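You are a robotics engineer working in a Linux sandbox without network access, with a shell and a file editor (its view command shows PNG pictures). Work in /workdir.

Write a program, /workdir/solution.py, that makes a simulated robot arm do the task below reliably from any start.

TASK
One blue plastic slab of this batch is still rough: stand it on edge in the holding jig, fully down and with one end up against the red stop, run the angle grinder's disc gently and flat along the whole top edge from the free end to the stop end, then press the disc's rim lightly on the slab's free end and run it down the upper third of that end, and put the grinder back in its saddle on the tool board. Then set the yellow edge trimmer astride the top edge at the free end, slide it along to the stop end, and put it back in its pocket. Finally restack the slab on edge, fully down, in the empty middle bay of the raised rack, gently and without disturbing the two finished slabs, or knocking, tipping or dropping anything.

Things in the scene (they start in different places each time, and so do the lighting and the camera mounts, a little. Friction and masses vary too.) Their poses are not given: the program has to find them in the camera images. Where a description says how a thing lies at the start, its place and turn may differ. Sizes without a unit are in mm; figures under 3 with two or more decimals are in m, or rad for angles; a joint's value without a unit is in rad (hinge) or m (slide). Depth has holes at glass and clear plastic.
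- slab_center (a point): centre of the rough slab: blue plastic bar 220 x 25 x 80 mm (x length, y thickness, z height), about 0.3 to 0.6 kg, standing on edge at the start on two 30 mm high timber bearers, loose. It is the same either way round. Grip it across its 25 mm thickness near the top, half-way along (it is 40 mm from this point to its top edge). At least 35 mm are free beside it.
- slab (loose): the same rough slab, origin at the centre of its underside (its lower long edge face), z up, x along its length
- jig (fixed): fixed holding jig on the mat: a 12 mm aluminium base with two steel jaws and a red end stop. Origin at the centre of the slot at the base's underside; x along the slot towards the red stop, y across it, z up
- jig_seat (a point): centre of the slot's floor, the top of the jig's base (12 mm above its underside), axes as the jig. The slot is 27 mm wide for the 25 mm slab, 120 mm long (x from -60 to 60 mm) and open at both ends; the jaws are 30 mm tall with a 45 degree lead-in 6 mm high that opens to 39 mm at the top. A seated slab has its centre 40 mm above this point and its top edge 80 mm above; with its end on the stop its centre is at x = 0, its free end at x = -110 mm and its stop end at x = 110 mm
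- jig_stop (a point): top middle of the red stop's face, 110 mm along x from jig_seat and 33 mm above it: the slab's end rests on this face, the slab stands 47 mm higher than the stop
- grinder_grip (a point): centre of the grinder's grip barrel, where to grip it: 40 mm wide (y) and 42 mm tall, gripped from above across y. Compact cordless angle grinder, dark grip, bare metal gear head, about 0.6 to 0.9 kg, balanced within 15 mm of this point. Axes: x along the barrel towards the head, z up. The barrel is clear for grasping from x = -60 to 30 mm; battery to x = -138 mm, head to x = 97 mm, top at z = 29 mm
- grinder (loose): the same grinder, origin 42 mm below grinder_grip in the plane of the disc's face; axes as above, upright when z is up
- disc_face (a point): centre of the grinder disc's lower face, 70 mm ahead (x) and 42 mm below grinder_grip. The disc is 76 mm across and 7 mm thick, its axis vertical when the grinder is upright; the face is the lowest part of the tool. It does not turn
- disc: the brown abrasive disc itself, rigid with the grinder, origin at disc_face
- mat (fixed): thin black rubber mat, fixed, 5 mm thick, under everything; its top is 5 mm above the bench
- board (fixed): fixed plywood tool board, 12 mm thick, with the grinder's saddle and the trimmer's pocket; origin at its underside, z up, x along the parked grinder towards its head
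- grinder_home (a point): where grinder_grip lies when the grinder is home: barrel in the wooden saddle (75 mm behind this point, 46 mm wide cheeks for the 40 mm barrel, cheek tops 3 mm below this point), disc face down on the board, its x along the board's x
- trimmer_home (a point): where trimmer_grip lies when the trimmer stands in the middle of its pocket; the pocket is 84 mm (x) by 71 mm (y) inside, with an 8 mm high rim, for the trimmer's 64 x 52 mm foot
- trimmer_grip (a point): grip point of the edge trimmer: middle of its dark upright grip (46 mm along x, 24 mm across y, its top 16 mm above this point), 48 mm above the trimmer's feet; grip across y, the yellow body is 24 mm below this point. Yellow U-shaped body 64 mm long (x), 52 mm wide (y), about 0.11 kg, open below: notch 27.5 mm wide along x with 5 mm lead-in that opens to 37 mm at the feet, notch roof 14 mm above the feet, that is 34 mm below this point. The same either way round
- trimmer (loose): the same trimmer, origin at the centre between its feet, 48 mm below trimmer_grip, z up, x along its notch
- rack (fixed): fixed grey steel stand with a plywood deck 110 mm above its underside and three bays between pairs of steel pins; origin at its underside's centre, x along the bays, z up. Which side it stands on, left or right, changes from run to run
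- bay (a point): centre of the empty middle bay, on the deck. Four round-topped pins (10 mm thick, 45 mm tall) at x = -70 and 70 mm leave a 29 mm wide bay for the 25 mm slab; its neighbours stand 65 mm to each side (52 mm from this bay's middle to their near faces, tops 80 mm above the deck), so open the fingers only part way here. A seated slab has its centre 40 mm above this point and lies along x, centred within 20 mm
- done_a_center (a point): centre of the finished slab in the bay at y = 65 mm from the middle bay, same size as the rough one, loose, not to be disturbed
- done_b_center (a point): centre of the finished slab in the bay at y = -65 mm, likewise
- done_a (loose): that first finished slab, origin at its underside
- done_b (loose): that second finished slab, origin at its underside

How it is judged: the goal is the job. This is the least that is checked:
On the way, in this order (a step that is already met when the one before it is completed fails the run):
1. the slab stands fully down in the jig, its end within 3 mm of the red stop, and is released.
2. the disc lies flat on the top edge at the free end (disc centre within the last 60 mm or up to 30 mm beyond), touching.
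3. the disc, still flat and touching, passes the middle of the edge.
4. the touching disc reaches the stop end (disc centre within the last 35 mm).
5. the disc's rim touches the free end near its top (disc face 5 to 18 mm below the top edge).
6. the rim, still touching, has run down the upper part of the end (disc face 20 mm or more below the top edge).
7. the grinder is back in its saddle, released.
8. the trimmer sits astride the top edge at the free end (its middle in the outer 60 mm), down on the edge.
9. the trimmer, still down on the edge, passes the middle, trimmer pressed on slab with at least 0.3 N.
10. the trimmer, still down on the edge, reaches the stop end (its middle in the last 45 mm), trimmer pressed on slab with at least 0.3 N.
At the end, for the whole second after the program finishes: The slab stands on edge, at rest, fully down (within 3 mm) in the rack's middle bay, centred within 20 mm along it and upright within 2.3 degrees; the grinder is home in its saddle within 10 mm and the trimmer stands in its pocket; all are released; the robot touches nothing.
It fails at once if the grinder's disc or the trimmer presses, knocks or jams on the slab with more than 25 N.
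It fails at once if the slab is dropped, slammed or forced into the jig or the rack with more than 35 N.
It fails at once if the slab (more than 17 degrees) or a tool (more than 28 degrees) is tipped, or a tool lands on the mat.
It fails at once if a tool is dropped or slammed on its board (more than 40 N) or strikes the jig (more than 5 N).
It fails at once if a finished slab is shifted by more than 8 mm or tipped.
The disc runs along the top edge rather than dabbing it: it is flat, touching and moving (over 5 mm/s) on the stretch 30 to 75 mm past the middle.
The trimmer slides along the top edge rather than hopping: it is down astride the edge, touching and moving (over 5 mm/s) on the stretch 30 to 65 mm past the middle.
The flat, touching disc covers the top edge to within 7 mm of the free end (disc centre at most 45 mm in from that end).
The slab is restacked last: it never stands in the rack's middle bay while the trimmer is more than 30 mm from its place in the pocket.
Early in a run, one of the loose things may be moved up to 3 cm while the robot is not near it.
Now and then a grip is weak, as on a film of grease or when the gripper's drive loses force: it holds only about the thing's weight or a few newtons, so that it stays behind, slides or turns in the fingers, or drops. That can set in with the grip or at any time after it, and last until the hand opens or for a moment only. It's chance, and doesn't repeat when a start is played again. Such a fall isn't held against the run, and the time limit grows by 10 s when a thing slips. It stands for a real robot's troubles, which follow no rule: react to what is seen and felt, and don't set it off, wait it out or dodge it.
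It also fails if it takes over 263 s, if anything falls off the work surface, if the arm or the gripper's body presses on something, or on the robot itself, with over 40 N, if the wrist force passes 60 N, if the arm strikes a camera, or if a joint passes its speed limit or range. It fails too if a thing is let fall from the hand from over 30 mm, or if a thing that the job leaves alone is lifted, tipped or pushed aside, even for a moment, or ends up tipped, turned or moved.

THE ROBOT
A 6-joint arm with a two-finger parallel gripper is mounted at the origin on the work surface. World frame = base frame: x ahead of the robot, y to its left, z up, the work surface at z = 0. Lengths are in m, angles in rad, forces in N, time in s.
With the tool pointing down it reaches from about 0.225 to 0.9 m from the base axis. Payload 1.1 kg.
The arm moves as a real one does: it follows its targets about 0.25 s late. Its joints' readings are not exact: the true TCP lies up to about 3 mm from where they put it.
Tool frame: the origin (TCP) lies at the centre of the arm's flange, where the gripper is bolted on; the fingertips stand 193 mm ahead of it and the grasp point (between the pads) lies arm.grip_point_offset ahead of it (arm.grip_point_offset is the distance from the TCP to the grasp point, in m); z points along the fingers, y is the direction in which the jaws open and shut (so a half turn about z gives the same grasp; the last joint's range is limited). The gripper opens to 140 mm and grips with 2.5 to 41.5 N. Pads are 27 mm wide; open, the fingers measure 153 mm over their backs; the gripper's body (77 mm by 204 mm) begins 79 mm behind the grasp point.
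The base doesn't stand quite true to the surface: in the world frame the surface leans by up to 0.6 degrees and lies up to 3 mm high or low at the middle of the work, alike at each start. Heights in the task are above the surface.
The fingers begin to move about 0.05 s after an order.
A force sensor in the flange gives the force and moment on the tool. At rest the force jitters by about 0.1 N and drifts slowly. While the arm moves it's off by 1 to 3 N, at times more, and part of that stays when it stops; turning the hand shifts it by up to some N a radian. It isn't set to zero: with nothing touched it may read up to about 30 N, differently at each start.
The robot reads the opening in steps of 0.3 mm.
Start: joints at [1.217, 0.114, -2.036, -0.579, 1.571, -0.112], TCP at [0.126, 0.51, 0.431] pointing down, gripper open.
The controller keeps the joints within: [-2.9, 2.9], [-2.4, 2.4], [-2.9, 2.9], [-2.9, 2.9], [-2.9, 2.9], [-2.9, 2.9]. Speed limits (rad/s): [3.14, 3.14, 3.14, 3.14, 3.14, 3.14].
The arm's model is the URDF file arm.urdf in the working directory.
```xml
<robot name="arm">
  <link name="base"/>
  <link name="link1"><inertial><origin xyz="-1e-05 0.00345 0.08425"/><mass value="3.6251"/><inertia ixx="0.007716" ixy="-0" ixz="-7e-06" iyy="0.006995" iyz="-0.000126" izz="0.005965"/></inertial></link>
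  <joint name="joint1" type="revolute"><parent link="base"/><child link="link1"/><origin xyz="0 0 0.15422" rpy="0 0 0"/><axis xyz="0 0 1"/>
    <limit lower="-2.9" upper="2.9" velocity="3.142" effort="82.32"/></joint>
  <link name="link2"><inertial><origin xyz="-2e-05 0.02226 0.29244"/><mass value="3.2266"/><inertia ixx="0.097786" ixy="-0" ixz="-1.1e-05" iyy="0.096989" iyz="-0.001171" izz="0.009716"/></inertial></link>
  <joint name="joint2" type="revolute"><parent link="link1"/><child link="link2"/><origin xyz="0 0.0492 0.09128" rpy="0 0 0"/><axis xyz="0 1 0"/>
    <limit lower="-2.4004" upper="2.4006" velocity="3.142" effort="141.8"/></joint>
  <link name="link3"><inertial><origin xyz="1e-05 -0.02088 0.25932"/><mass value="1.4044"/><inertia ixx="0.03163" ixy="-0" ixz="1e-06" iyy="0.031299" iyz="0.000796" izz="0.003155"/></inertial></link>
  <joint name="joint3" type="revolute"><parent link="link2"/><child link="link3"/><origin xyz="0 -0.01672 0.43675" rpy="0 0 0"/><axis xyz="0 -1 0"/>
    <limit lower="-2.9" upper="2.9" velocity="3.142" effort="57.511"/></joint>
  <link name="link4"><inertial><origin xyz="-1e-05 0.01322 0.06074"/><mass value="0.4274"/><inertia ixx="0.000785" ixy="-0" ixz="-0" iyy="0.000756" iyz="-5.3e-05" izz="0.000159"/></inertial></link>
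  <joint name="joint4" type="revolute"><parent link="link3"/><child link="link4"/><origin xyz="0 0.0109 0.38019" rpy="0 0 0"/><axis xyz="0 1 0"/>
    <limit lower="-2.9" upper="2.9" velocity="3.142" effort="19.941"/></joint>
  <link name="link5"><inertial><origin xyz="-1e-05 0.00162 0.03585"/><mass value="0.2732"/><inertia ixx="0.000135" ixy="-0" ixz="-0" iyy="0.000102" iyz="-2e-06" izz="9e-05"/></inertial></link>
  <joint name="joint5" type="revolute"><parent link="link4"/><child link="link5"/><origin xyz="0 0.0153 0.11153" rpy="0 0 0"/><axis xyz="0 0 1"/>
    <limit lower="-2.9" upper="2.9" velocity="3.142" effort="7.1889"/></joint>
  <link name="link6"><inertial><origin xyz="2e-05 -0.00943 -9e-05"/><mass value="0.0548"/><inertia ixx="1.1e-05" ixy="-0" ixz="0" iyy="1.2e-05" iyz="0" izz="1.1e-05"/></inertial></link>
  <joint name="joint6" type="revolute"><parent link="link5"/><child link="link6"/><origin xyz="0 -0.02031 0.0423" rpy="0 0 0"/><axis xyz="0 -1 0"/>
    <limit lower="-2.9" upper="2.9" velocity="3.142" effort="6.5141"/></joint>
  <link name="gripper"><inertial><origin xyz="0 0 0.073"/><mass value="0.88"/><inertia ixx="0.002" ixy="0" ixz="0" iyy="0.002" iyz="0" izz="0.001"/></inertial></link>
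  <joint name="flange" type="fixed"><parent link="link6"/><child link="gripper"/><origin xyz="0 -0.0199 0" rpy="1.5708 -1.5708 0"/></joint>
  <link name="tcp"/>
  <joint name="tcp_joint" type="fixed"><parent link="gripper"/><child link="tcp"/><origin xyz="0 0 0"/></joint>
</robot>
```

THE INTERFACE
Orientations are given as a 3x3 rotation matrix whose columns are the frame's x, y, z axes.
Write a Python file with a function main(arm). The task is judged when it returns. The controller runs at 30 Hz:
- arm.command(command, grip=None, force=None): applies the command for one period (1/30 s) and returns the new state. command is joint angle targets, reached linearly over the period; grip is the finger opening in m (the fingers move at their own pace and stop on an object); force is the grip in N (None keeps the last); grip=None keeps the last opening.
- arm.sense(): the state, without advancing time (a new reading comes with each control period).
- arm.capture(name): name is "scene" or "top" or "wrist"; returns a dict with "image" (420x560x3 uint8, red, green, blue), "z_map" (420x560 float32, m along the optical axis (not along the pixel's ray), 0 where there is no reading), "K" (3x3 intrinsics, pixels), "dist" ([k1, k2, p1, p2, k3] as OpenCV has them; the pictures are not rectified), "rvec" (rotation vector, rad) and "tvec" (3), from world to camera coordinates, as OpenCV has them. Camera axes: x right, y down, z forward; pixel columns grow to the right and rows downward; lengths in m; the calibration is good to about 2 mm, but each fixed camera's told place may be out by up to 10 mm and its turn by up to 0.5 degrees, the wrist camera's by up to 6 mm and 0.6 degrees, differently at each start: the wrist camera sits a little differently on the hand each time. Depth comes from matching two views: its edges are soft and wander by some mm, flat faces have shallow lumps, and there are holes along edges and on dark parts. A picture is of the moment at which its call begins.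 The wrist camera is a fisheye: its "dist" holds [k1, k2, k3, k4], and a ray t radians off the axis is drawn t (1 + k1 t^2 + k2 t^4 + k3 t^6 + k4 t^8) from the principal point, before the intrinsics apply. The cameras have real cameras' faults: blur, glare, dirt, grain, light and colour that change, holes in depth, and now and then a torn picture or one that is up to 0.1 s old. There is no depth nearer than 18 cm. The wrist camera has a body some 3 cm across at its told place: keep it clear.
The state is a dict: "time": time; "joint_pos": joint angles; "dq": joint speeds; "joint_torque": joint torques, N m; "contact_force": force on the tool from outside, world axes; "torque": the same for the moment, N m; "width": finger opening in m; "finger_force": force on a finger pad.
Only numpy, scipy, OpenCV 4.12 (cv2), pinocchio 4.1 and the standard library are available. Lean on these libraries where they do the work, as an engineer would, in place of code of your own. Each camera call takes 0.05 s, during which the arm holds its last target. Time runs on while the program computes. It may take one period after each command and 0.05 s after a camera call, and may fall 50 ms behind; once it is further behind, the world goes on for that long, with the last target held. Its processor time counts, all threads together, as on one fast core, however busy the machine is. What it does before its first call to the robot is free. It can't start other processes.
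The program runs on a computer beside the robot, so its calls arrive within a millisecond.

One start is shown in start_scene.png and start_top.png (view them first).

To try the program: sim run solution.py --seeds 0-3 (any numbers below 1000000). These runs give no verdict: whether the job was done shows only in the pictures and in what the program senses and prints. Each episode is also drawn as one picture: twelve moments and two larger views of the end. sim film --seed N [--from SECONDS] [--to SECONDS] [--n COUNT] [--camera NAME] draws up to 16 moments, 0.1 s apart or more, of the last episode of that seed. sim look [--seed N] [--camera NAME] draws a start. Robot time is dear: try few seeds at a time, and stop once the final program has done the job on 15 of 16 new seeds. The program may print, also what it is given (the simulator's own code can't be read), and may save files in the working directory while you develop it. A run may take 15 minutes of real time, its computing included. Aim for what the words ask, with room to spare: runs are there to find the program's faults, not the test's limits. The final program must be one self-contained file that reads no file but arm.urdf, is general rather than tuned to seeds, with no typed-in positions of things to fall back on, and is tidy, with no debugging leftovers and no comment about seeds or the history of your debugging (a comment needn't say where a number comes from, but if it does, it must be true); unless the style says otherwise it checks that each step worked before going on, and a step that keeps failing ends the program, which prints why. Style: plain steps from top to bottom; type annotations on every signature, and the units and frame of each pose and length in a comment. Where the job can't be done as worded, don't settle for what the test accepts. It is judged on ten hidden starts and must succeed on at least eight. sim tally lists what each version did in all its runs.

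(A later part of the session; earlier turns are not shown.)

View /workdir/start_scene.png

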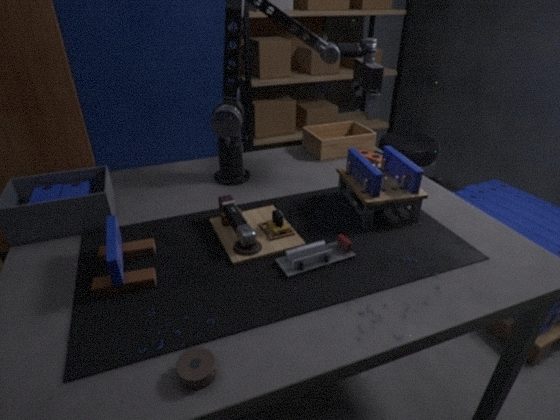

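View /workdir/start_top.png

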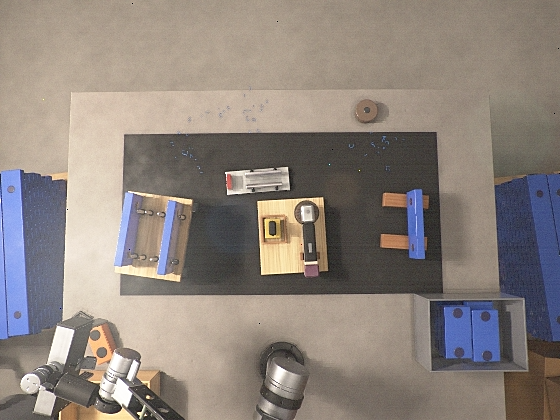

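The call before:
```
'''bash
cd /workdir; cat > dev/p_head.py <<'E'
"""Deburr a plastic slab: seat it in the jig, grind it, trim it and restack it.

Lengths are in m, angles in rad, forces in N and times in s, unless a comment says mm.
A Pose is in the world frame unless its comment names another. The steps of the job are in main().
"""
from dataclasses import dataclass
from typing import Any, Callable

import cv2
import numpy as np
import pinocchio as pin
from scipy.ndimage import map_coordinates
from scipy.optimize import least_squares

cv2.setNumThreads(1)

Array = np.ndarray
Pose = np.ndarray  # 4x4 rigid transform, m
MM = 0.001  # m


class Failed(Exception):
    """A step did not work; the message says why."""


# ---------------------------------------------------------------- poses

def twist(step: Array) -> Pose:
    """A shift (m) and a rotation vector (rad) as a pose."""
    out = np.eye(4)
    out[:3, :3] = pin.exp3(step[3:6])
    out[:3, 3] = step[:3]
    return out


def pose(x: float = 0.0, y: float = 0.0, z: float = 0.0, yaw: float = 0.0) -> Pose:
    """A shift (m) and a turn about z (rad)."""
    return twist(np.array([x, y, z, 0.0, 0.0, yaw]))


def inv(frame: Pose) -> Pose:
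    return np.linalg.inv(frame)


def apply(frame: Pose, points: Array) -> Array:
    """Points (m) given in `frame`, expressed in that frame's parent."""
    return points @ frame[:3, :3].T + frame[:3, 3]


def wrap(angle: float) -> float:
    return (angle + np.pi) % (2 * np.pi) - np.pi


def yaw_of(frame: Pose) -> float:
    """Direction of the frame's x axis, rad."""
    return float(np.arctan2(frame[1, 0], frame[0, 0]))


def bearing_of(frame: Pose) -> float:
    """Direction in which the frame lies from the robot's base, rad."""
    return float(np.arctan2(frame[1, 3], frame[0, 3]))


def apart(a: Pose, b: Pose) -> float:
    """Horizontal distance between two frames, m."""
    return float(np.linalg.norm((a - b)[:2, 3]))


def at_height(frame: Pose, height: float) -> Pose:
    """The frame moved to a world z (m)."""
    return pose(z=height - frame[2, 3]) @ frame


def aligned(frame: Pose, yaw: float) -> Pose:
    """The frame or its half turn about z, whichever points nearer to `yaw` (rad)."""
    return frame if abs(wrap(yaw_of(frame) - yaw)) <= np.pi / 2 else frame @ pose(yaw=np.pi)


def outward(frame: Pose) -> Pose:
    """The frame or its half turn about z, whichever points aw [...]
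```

```text
seed 2: ran (139.47 s, 2.67 s of it while the program computed)
  peaks (forces smoothed over 0.04 s; joint_speed as a share of its limit): {'wrist_N': 10.96, 'joint_speed': 0.66}
  printed:
    log 60_540
    find jig 0.0 0.271
    find tool board with its tools 0.0 0.25
    find rack 0.0 0.336
    find slab 0.03 0.173
    find slab 0.006 0.3
          jig [698.9 -32.8 2.3] yaw 86.62 tilt [-3.1  2. ] [-0.57 -0.42] 0.0(30) -0.1(7) 0.0(30) 0.0(29) sd 0.17 n [37. 59.] 225
          jig [698.4 -33.0 2.3] yaw 86.58 tilt [-3.   3.3] [-0.83 -0.41] -0.0(30) -0.0(26) 0.0(30) -0.0(29) sd 0.25 n [56. 59.] 225
          jig [695.9 -22.4 2.2] yaw 86.59 tilt [4.9 3.7] [-0.44 -0.43] 0.0(30) -0.0(7) 0.0(30) -0.0(29) sd 0.11 n [37. 59.] 233
    mount
          [-0.66 -5.23 -1.08 -0.61 -1.74 -5.48]
          [697.4 -27.9 1.9] yaw 86.87 tilt [0.7 2.9]
          -0.0(30) 0.2(7) 0.0(30) 0.0(29) sd 0.17 n [37. 59.] 225
          -0.0(30) -0.2(26) 0.1(30) -0.0(29) sd 0.30 n [56. 59.] 225
          0.1(30) 0.3(7) -0.0(30) -0.0(29) sd 0.13 n [37. 59.] 231
          rack [488.1 -403.7 1.8] yaw -7.77 tilt [-1.1 -1.8] [-0.19  0.04] -0.3(20) -0.3(22) -0.3(4) -0.2(4) sd 0.41 n [81. 57.] 160
          tool board [495.1 -12.7 1.0] yaw -4.59 tilt [1.2 1.7] [-0.47 -0.53] -0.0(16) 0.0(30) 0.0(30) 0.0(24) sd 0.22 n [46. 54.] 127
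          slab [462.6 442.3 28.9] yaw -6.71 tilt [-0.7  1.9] [-0.07 -0.12] -0.0(12) -0.0(12) 0.0(30) 0.1(29) sd 0.21 n [24. 59.] 400
          off [456.6 260.2 16.2] yaw -93.58 tilt [-1.1  1.3]
    [25.9] lifted [ 0.16 -0.34 -5.36  0.02  0.   -0.  ] 41.5
    [36.9] stop [-5.3 -0.2 1.8] yaw -0.04 tilt [-0.8  0.3]
    [39.2] down -0.31 [-5.3 0.5 -0.3] yaw 0.02 tilt [ 0.3 -1.4]
          slab [697.2 -28.6 13.7] yaw -92.97 tilt [1.2 3.2] [-0.17 -0.01] -0.0(12) -0.0(12) -0.0(24) -0.0(29) sd 0.16 n [24. 50.] 399
          off [-0.7 0.2 -0.2] yaw -179.83 tilt [ 0.3 -0.5]
    turn gaps [29, 29, 29, 14, 29, 0, 0, 0, 3, 12, 32, 49, 52]
          grinder [492.6 -65.4 12.6] yaw -4.27 tilt [5.3 1.4] [-0.33  0.34] -0.0(10) 0.0(10) -0.0(29) 0.0(25) sd 0.07 n [20. 54.] 353
    [50.2] lifted [-0.53 -0.36 -8.33 -0.   -0.06 -0.01] 41.5
    [56.3] landed -1.26
    [64.2] stroke [2.06 3.   4.06] -0.03
    [70.6] rim 0.31
    [73.9] stroke [2.23 3.17 3.78] -0.0
    [82.1] down -0.41 [0.1 0.1 -0.4] yaw 0.02 tilt [-0.6 -0. ]
          grinder [495.7 -65.4 12.7] yaw -4.71 tilt [5.8 1.3] [-0.25  0.3 ] -0.0(10) -0.0(10) -0.0(29) 0.0(29) sd 0.06 n [20. 50.] 356
          off [-0.1 -0.0 -0.4] yaw -0.11 tilt [4.6 0. ]
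          trimmer [530.0 47.5 12.7] yaw -4.31 tilt [1.1 1.7] [ 0.01 -0.05] 0.0(11) -0.0(11) -0.0(30) -0.0(30) sd 0.03 n [22. 60.] 213
    [90.9] lifted [ 0.67 -0.44 -1.56  0.02  0.01  0.01] 40.8
    [98.0] landed -0.29
    [105.5] stroke [1.82 3.03 4.21] -0.05
    [114.3] down -0.27 [0.4 -0.0 -0.3] yaw -0.00 tilt [-1.3 -0.2]
          trimmer [525.6 47.3 12.7] yaw -4.46 tilt [1.1 1.7] [ 0.07 -0.07] -0.0(11) -0.1(11) -0.0(30) -0.0(30) sd 0.03 n [22. 60.] 209
          off [0.6 -0.3 -0.2] yaw 0.13 tilt [-0.1  0. ]
          slab [697.1 -28.7 13.6] yaw -92.67 tilt [1.1 2.5] [-0.25 -0.02] -0.0(12) -0.0(12) -0.0(25) -0.0(28) sd 0.18 n [24. 52.] 400
          off [156.4 399.9 -99.1] yaw -84.91 tilt [1.6 4.6]
    [124.9] lifted [ 6.25 -1.07 -5.93 -0.12 -1.52 -0.35] 41.5
    [135.2] down 0.17 [0.4 -0.2 0.2] yaw 0.01 tilt [-1.1  0.8]
          slab [488.1 -403.7 112.0] yaw -7.88 tilt [0.3 1.8] [-0.04  0.23] 0.0(12) -0.0(12) -0.0(30) 0.0(30) sd 0.17 n [24. 53.] 400
          off [0.1 0.2 0.2] yaw -0.12 tilt [0.9 3.8]
    Done: the slab is ground, trimmed and restacked, and both tools are back.
seed 3: ran (137.97 s, 2.83 s of it while the program computed)
  peaks (forces smoothed over 0.04 s; joint_speed as a share of its limit): {'wrist_N': 9.15, 'joint_speed': 0.61}
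  printed:
    log 721_13
    find jig 0.0 0.27
    find tool board with its tools 0.0 0.249
    find rack 0.0 0.318
    find slab 0.03 0.136
    find slab 0.006 0.312
          jig [666.7 -81.4 6.1] yaw 96.68 tilt [5.5 4.5] [-1.02 -0.57] -0.0(30) 0.0(8) -0.0(30) 0.0(30) sd 0.17 n [38. 59.] 228
          jig [666.5 -81.2 6.4] yaw 96.68 tilt [9.1 7. ] [-1.   -0.61] 0.0(30) -0.0(30) -0.0(30) -0.0(30) sd 0.22 n [60. 60.] 232
          jig [668.3 -79.3 5.8] yaw 96.68 tilt [-7.7 -1.6] [-0.68 -0.58] 0.0(30) 0.1(7) -0.0(29) -0.0(30) sd 0.11 n [37. 59.] 231
    mount
          [-1.48  0.01 -0.08  2.76  8.    1.43]
          [667.5 -80.3 6.1] yaw 96.72 tilt [-0.1  2.1]
          0.0(30) -0.2(8) -0.0(30) 0.0(30) sd 0.19 n [38. 59.] 228
          -0.0(30) -0.0(30) -0.0(30) -0.0(30) sd 0.20 n [60. 60.] 232
          0.0(30) 0.4(7) -0.1(29) -0.0(30) sd 0.13 n [37. 59.] 230
          rack [437.4 333.1 3.5] yaw -5.84 tilt [-0.5 11.8] [-0.39 -0.02] -0.3(20) -0.2(22) -0.2(4) -0.0(4) sd 0.33 n [79. 57.] 154
          tool board [421.1 59.7 4.8] yaw -5.44 tilt [1.5 4.6] [-0.73 -0.82] -0.0(22) -0.0(30) -0.0(30) -0.0(24) sd 0.20 n [50. 54.] 117
          slab [451.8 -337.3 35.7] yaw 12.05 tilt [-1.9  4. ] [-0.38 -0.55] -0.0(12) -0.0(12) -0.0(30) 0.1(26) sd 0.17 n [24. 55.] 400
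          off [-230.0 244.3 17.1] yaw -84.68 tilt [2.1 1.6]
    [25.2] lifted [-0.88  0.5  -5.04  0.01  0.02  0.  ] 41.5
    [35.3] stop [5.2 0.0 2.0] yaw -0.03 tilt [ 1. -0.]
    [37.2] down -0.11 [5.2 -0.4 -0.1] yaw -0.04 tilt [-0.4  1.4]
          slab [667.5 -80.7 18.0] yaw 96.82 tilt [1.6 2.2] [-0.28 -0.13] 0.1(12) -0.1(12) 0.0(21) -0.0(30) sd 0.28 n [24. 42.] 398
          off [-0.4 0.0 -0.1] yaw 0.09 tilt [-0.1 -1.7]
    turn gaps [81, 120, 41, 148, 29, 165, 165, 165, 164, 162, 158, 153, 148]
          grinder [422.5 6.9 16.3] yaw -5.11 tilt [5.9 4.3] [-0.24 -0.1 ] -0.0(10) 0.0(10) -0.0(30) 0.0(30) sd 0.11 n [20. 60.] 356
    [48.3] lifted [-0.06  0.42 -8.07  0.   -0.04  0.01] 41.5
    [54.8] landed -1.25
    [62.7] stroke [2.05 3.01 3.98] 0.22
    [69.0] rim 0.09
    [72.2] stroke [2.12 3.04 4.12] -0.04
    [80.9] down -0.68 [0.1 0.0 -0.6] yaw 0.00 tilt [-0.6 -0. ]
          grinder [421.0 6.9 16.3] yaw -5.42 tilt [5.3 4.3] [-0.25 -0.08] 0.0(10) 0.0(10) -0.0(30) -0.0(30) sd 0.15 n [20. 60.] 355
          off [-0.1 -0.2 -0.7] yaw 0.02 tilt [3.8 0. ]
          trimmer [457.7 116.3 16.4] yaw -6.52 tilt [1.3 4.7] [-0.09  0.19] 0.0(11) -0.0(11) 0.0(30) 0.1(30) sd 0.07 n [22. 60.] 215
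    [89.6] lifted [ 0.26 -0.05 -0.82 -0.   -0.01 -0.01] 41.5
    [96.8] landed -0.18
    [104.2] stroke [1.79 3.08 4.41] 0.24
    [112.8] down -0.18 [0.4 0.1 -0.2] yaw 0.00 tilt [-1.2 -0.2]
          trimmer [452.3 119.7 16.4] yaw -4.95 tilt [1.3 4.7] [-0.08  0.03] 0.0(11) -0.0(11) 0.0(30) 0.0(30) sd 0.12 n [22. 60.] 206
          off [0.4 0.1 -0.1] yaw 0.49 tilt [-0.2  0. ]
          slab [667.6 -80.8 17.7] yaw -83.00 tilt [1.6 2.2] [-0.31 -0.24] 0.1(12) 0.1(12) 0.0(26) 0.0(17) sd 0.38 n [24. 38.] 400
          off [271.1 -388.4 -100.8] yaw -77.16 tilt [ 3.  -9.3]
    [123.2] lifted [ 2.95 -0.69 -5.48 -0.15 -0.74 -0.18] 41.5
    [133.6] down 0.09 [0.3 0.3 0.1] yaw -0.00 tilt [-1.1 -1. ]
          slab [437.9 335.4 113.6] yaw -6.11 tilt [-0.7  4.9] [-0.54 -0.48] -0.0(12) -0.0(12) -0.0(30) 0.0(30) sd 0.14 n [24. 57.] 399
          off [0.4 1.0 0.1] yaw -0.27 tilt [ 0.5 -6.9]
    Done: the slab is ground, trimmed and restacked, and both tools are back.
seed 4: ran (41.87 s, 2.17 s of it while the program computed)
  peaks (forces smoothed over 0.04 s; joint_speed as a share of its limit): {'wrist_N': 5.74, 'joint_speed': 0.74}
  printed:
    log 1812_166
    find jig 0.0 0.272
    find tool board with its tools 0.0 0.264
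    find rack 0.0 0.322
    find slab 0.03 0.151
    find slab 0.006 0.301
          jig [640.6 -8.2 -2.4] yaw 90.21 tilt [4.2 4.8] [-0.46 -0.34] 0.0(30) -0.1(7) -0.0(30) 0.0(30) sd 0.17 n [37. 60.] 227
          jig [641.1 -8.3 -2.0] yaw 90.19 tilt [6.  7.6] [-0.59 -0.33] -0.0(30) 0.0(30) -0.0(30) -0.0(30) sd 0.21 n [56. 60.] 232
          jig [642.9 -7.8 -2.4] yaw 90.20 tilt [-1.9  0.8] [-0.22 -0.39] 0.0(30) -0.1(7) 0.0(30) -0.0(30) sd 0.18 n [37. 60.] 227
    mount
          [0.09 0.71 0.31 2.95 1.74 5.43]
          [641.7 -8.2 -2.4] yaw 89.92 tilt [2.  3.5]
          -0.1(30) 0.1(7) 0.0(30) 0.0(30) sd 0.19 n [37. 60.] 226
          -0.0(30) -0.1(30) -0.0(30) 0.0(30) sd 0.20 n [56. 60.] 232
          0.1(30) 0.4(7) -0.0(30) -0.1(30) sd 0.20 n [37. 60.] 227
          rack [451.1 -302.4 -2.3] yaw -5.67 tilt [ 0.  -2.3] [-0.02 -0.08] -0.0(20) -0.2(21) -0.0(4) -0.2(4) sd 0.23 n [80. 59.] 156
          tool board [418.8 -0.0 -3.2] yaw -1.79 tilt [-0.1  1.8] [-0.41 -0.37] 0.1(25) -0.0(30) -0.1(30) 0.0(24) sd 0.25 n [47. 54.] 124
          slab [434.8 306.6 25.5] yaw -20.11 tilt [-2.   2.4] [-0.04 -0.26] 0.0(12) -0.0(12) -0.0(30) 0.1(30) sd 0.20 n [24. 59.] 400
          off [314.4 207.4 16.5] yaw -110.03 tilt [-1.  4.]
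    [24.7] lifted [-0.07  0.21 -4.96  0.    0.   -0.  ] 41.5
    [35.2] stop [-5.5 0.1 2.0] yaw -0.03 tilt [-0.9 -0.1]
    [37.3] down -0.26 [-5.5 0.4 -0.3] yaw -0.16 tilt [ 0.5 -1.5]
          slab [641.6 -8.8 9.5] yaw -90.00 tilt [-0.1  3.4] [-0.   -0.09] -0.0(12) -0.0(12) -0.1(23) 0.1(18) sd 0.28 n [24. 35.] 400
          off [-0.6 0.1 -0.1] yaw -179.92 tilt [-0.1  2.2]
    turn gaps [0, 0, 0, 0, 1, 0, 0, 0, 0, 0, 0, 0, 0]
    Stopped: there is no room for the grinder at the slab's free end.
seed 5: ran (135.54 s, 2.67 s of it while the program computed)
  peaks (forces smoothed over 0.04 s; joint_speed as a share of its limit): {'wrist_N': 7.52, 'joint_speed': 0.79}
  printed:
    log 334_1775
    find jig 0.0 0.269
    find tool board with its tools 0.0 0.256
    find rack 0.0 0.299
    find slab 0.03 0.161
    find slab 0.006 0.271
          jig [606.9 75.8 -1.7] yaw 92.63 tilt [5.5 2.4] [-0.3  -0.02] 0.1(30) 0.0(8) -0.1(30) -0.0(30) sd 0.24 n [38. 60.] 221
          jig [606.4 75.2 -1.7] yaw 92.65 tilt [3.9 3.4] [-0.27 -0.03] 0.1(30) 0.0(29) -0.0(30) -0.0(30) sd 0.22 n [59. 60.] 225
          jig [603.8 68.2 -1.8] yaw 92.62 tilt [1.7 4.1] [-0.33 -0.04] 0.0(30) 0.1(7) -0.0(30) -0.0(30) sd 0.23 n [37. 60.] 225
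    mount
          [-2.07  3.42  1.1   0.01  3.23 -5.01]
          [605.4 71.8 -1.8] yaw 92.96 tilt [3.  3.7]
          -0.2(30) 0.6(8) -0.1(30) 0.0(30) sd 0.22 n [38. 60.] 221
          0.4(30) -0.0(29) -0.1(30) 0.0(30) sd 0.23 n [59. 60.] 225
          0.1(30) 0.2(7) -0.0(30) -0.0(30) sd 0.24 n [37. 60.] 225
          rack [401.7 315.2 -3.3] yaw -7.87 tilt [-3.1 10.7] [-0.03 -0.08] -0.2(16) 0.2(22) -0.1(4) -0.0(4) sd 0.32 n [76. 58.] 158
          tool board [414.8 -55.5 -2.1] yaw 4.20 tilt [1.3 2.3] [0.03 0.03] -0.0(18) -0.1(30) -0.0(30) -0.0(25) sd 0.22 n [47. 55.] 124
          slab [459.4 -272.7 28.7] yaw -2.91 tilt [-0.4  2.3] [ 0.29 -0.2 ] 0.0(12) 0.0(12) -0.0(30) 0.1(30) sd 0.26 n [24. 60.] 400
          off [-336.6 163.6 16.8] yaw -95.86 tilt [-1.2  3.4]
    [24.1] lifted [-0.34 -1.02 -4.23 -0.07  0.02  0.03] 41.5
    [34.8] stop [-6.1 0.1 2.2] yaw -0.04 tilt [-1.2 -0.4]
    [36.6] down 0.16 [-6.0 0.7 0.2] yaw 0.02 tilt [ 1. -2.]
          slab [606.3 71.9 10.3] yaw -87.17 tilt [1.2 4.6] [ 0.11 -0.04] 0.0(12) -0.0(12) 0.0(30) 0.1(24) sd 0.36 n [24. 48.] 400
          off [0.0 -0.9 0.2] yaw 179.88 tilt [1.  1.7]
    turn gaps [0, 17, 0, 23, 0, 25, 40, 61, 62, 57, 55, 55, 59]
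          grinder [419.6 -107.0 9.8] yaw 4.68 tilt [5.  2.5] [0.17 0.33] -0.0(10) 0.1(10) 0.0(29) 0.0(30) sd 0.14 n [20. 59.] 354
    [47.5] lifted [ 0.03  0.74 -6.69  0.04 -0.03 -0.02] 41.4
    [53.9] landed -1.5
    [61.9] stroke [2.08 3.16 4.35] -0.95
    [67.6] rim -1.58
    [70.8] stroke [1.98 3.18 4.56] 0.01
    [77.8] down 3.69 [0.2 -0.2 3.7] yaw -0.12 tilt [-0.7  0.6]
    [78.7] down again 3.01
          grinder [424.0 -107.4 9.9] yaw 4.23 tilt [4.7 2.5] [0.04 0.18] -0.0(10) 0.0(10) 0.0(30) 0.1(30) sd 0.14 n [20. 59.] 350
          off [0.3 0.1 -0.1] yaw 0.03 tilt [ 3.4 -0.1]
          trimmer [434.3 5.6 9.8] yaw 5.33 tilt [1.4 2.3] [0.03 0.19] -0.0(11) 0.0(11) -0.0(30) 0.0(30) sd 0.05 n [22. 60.] 214
    [87.3] lifted [ 0.23 -0.11 -1.71 -0.03 -0.04 -0.  ] 41.5
    [94.4] landed -0.2
    [101.8] stroke [2.01 3.01 3.86] -0.18
    [110.6] down 0.11 [0.2 -0.0 0.1] yaw -0.00 tilt [-0.5  0. ]
          trimmer [435.3 8.8 9.8] yaw 4.33 tilt [1.4 2.3] [0.03 0.18] 0.0(11) 0.0(11) -0.0(30) 0.0(30) sd 0.08 n [22. 60.] 214
          off [0.1 0.1 0.1] yaw 0.13 tilt [ 0.1 -0.1]
          slab [606.4 71.6 10.4] yaw 92.93 tilt [1.3 3.4] [0.21 0.08] -0.0(12) -0.0(12) 0.1(30) 0.0(30) sd 0.38 n [24. 42.] 400
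          off [236.2 -213.3 -99.5] yaw 100.81 tilt [ 5.3 -6.6]
    [121.3] lifted [ 0.34 -0.25 -4.34 -0.01 -0.03  0.01] 41.5
    [131.2] down 0.27 [0.3 0.3 0.3] yaw 0.05 tilt [-0.8 -1.1]
          slab [401.1 317.5 106.7] yaw -8.01 tilt [-1.2  2.6] [ 0.38 -0.31] -0.0(12) -0.0(12) -0.1(30) -0.0(30) sd 0.25 n [24. 60.] 400
          off [-0.5 1.1 0.1] yaw -0.14 tilt [ 3.  -7.7]
    Done: the slab is ground, trimmed and restacked, and both tools are back.
seed 2 drawn, picture: /workdir/pics/film_16_2.png
seed 3 drawn, picture: /workdir/pics/film_16_3.png
seed 4 drawn, picture: /workdir/pics/film_16_4.png
seed 5 drawn, picture: /workdir/pics/film_16_5.png
4 run
```

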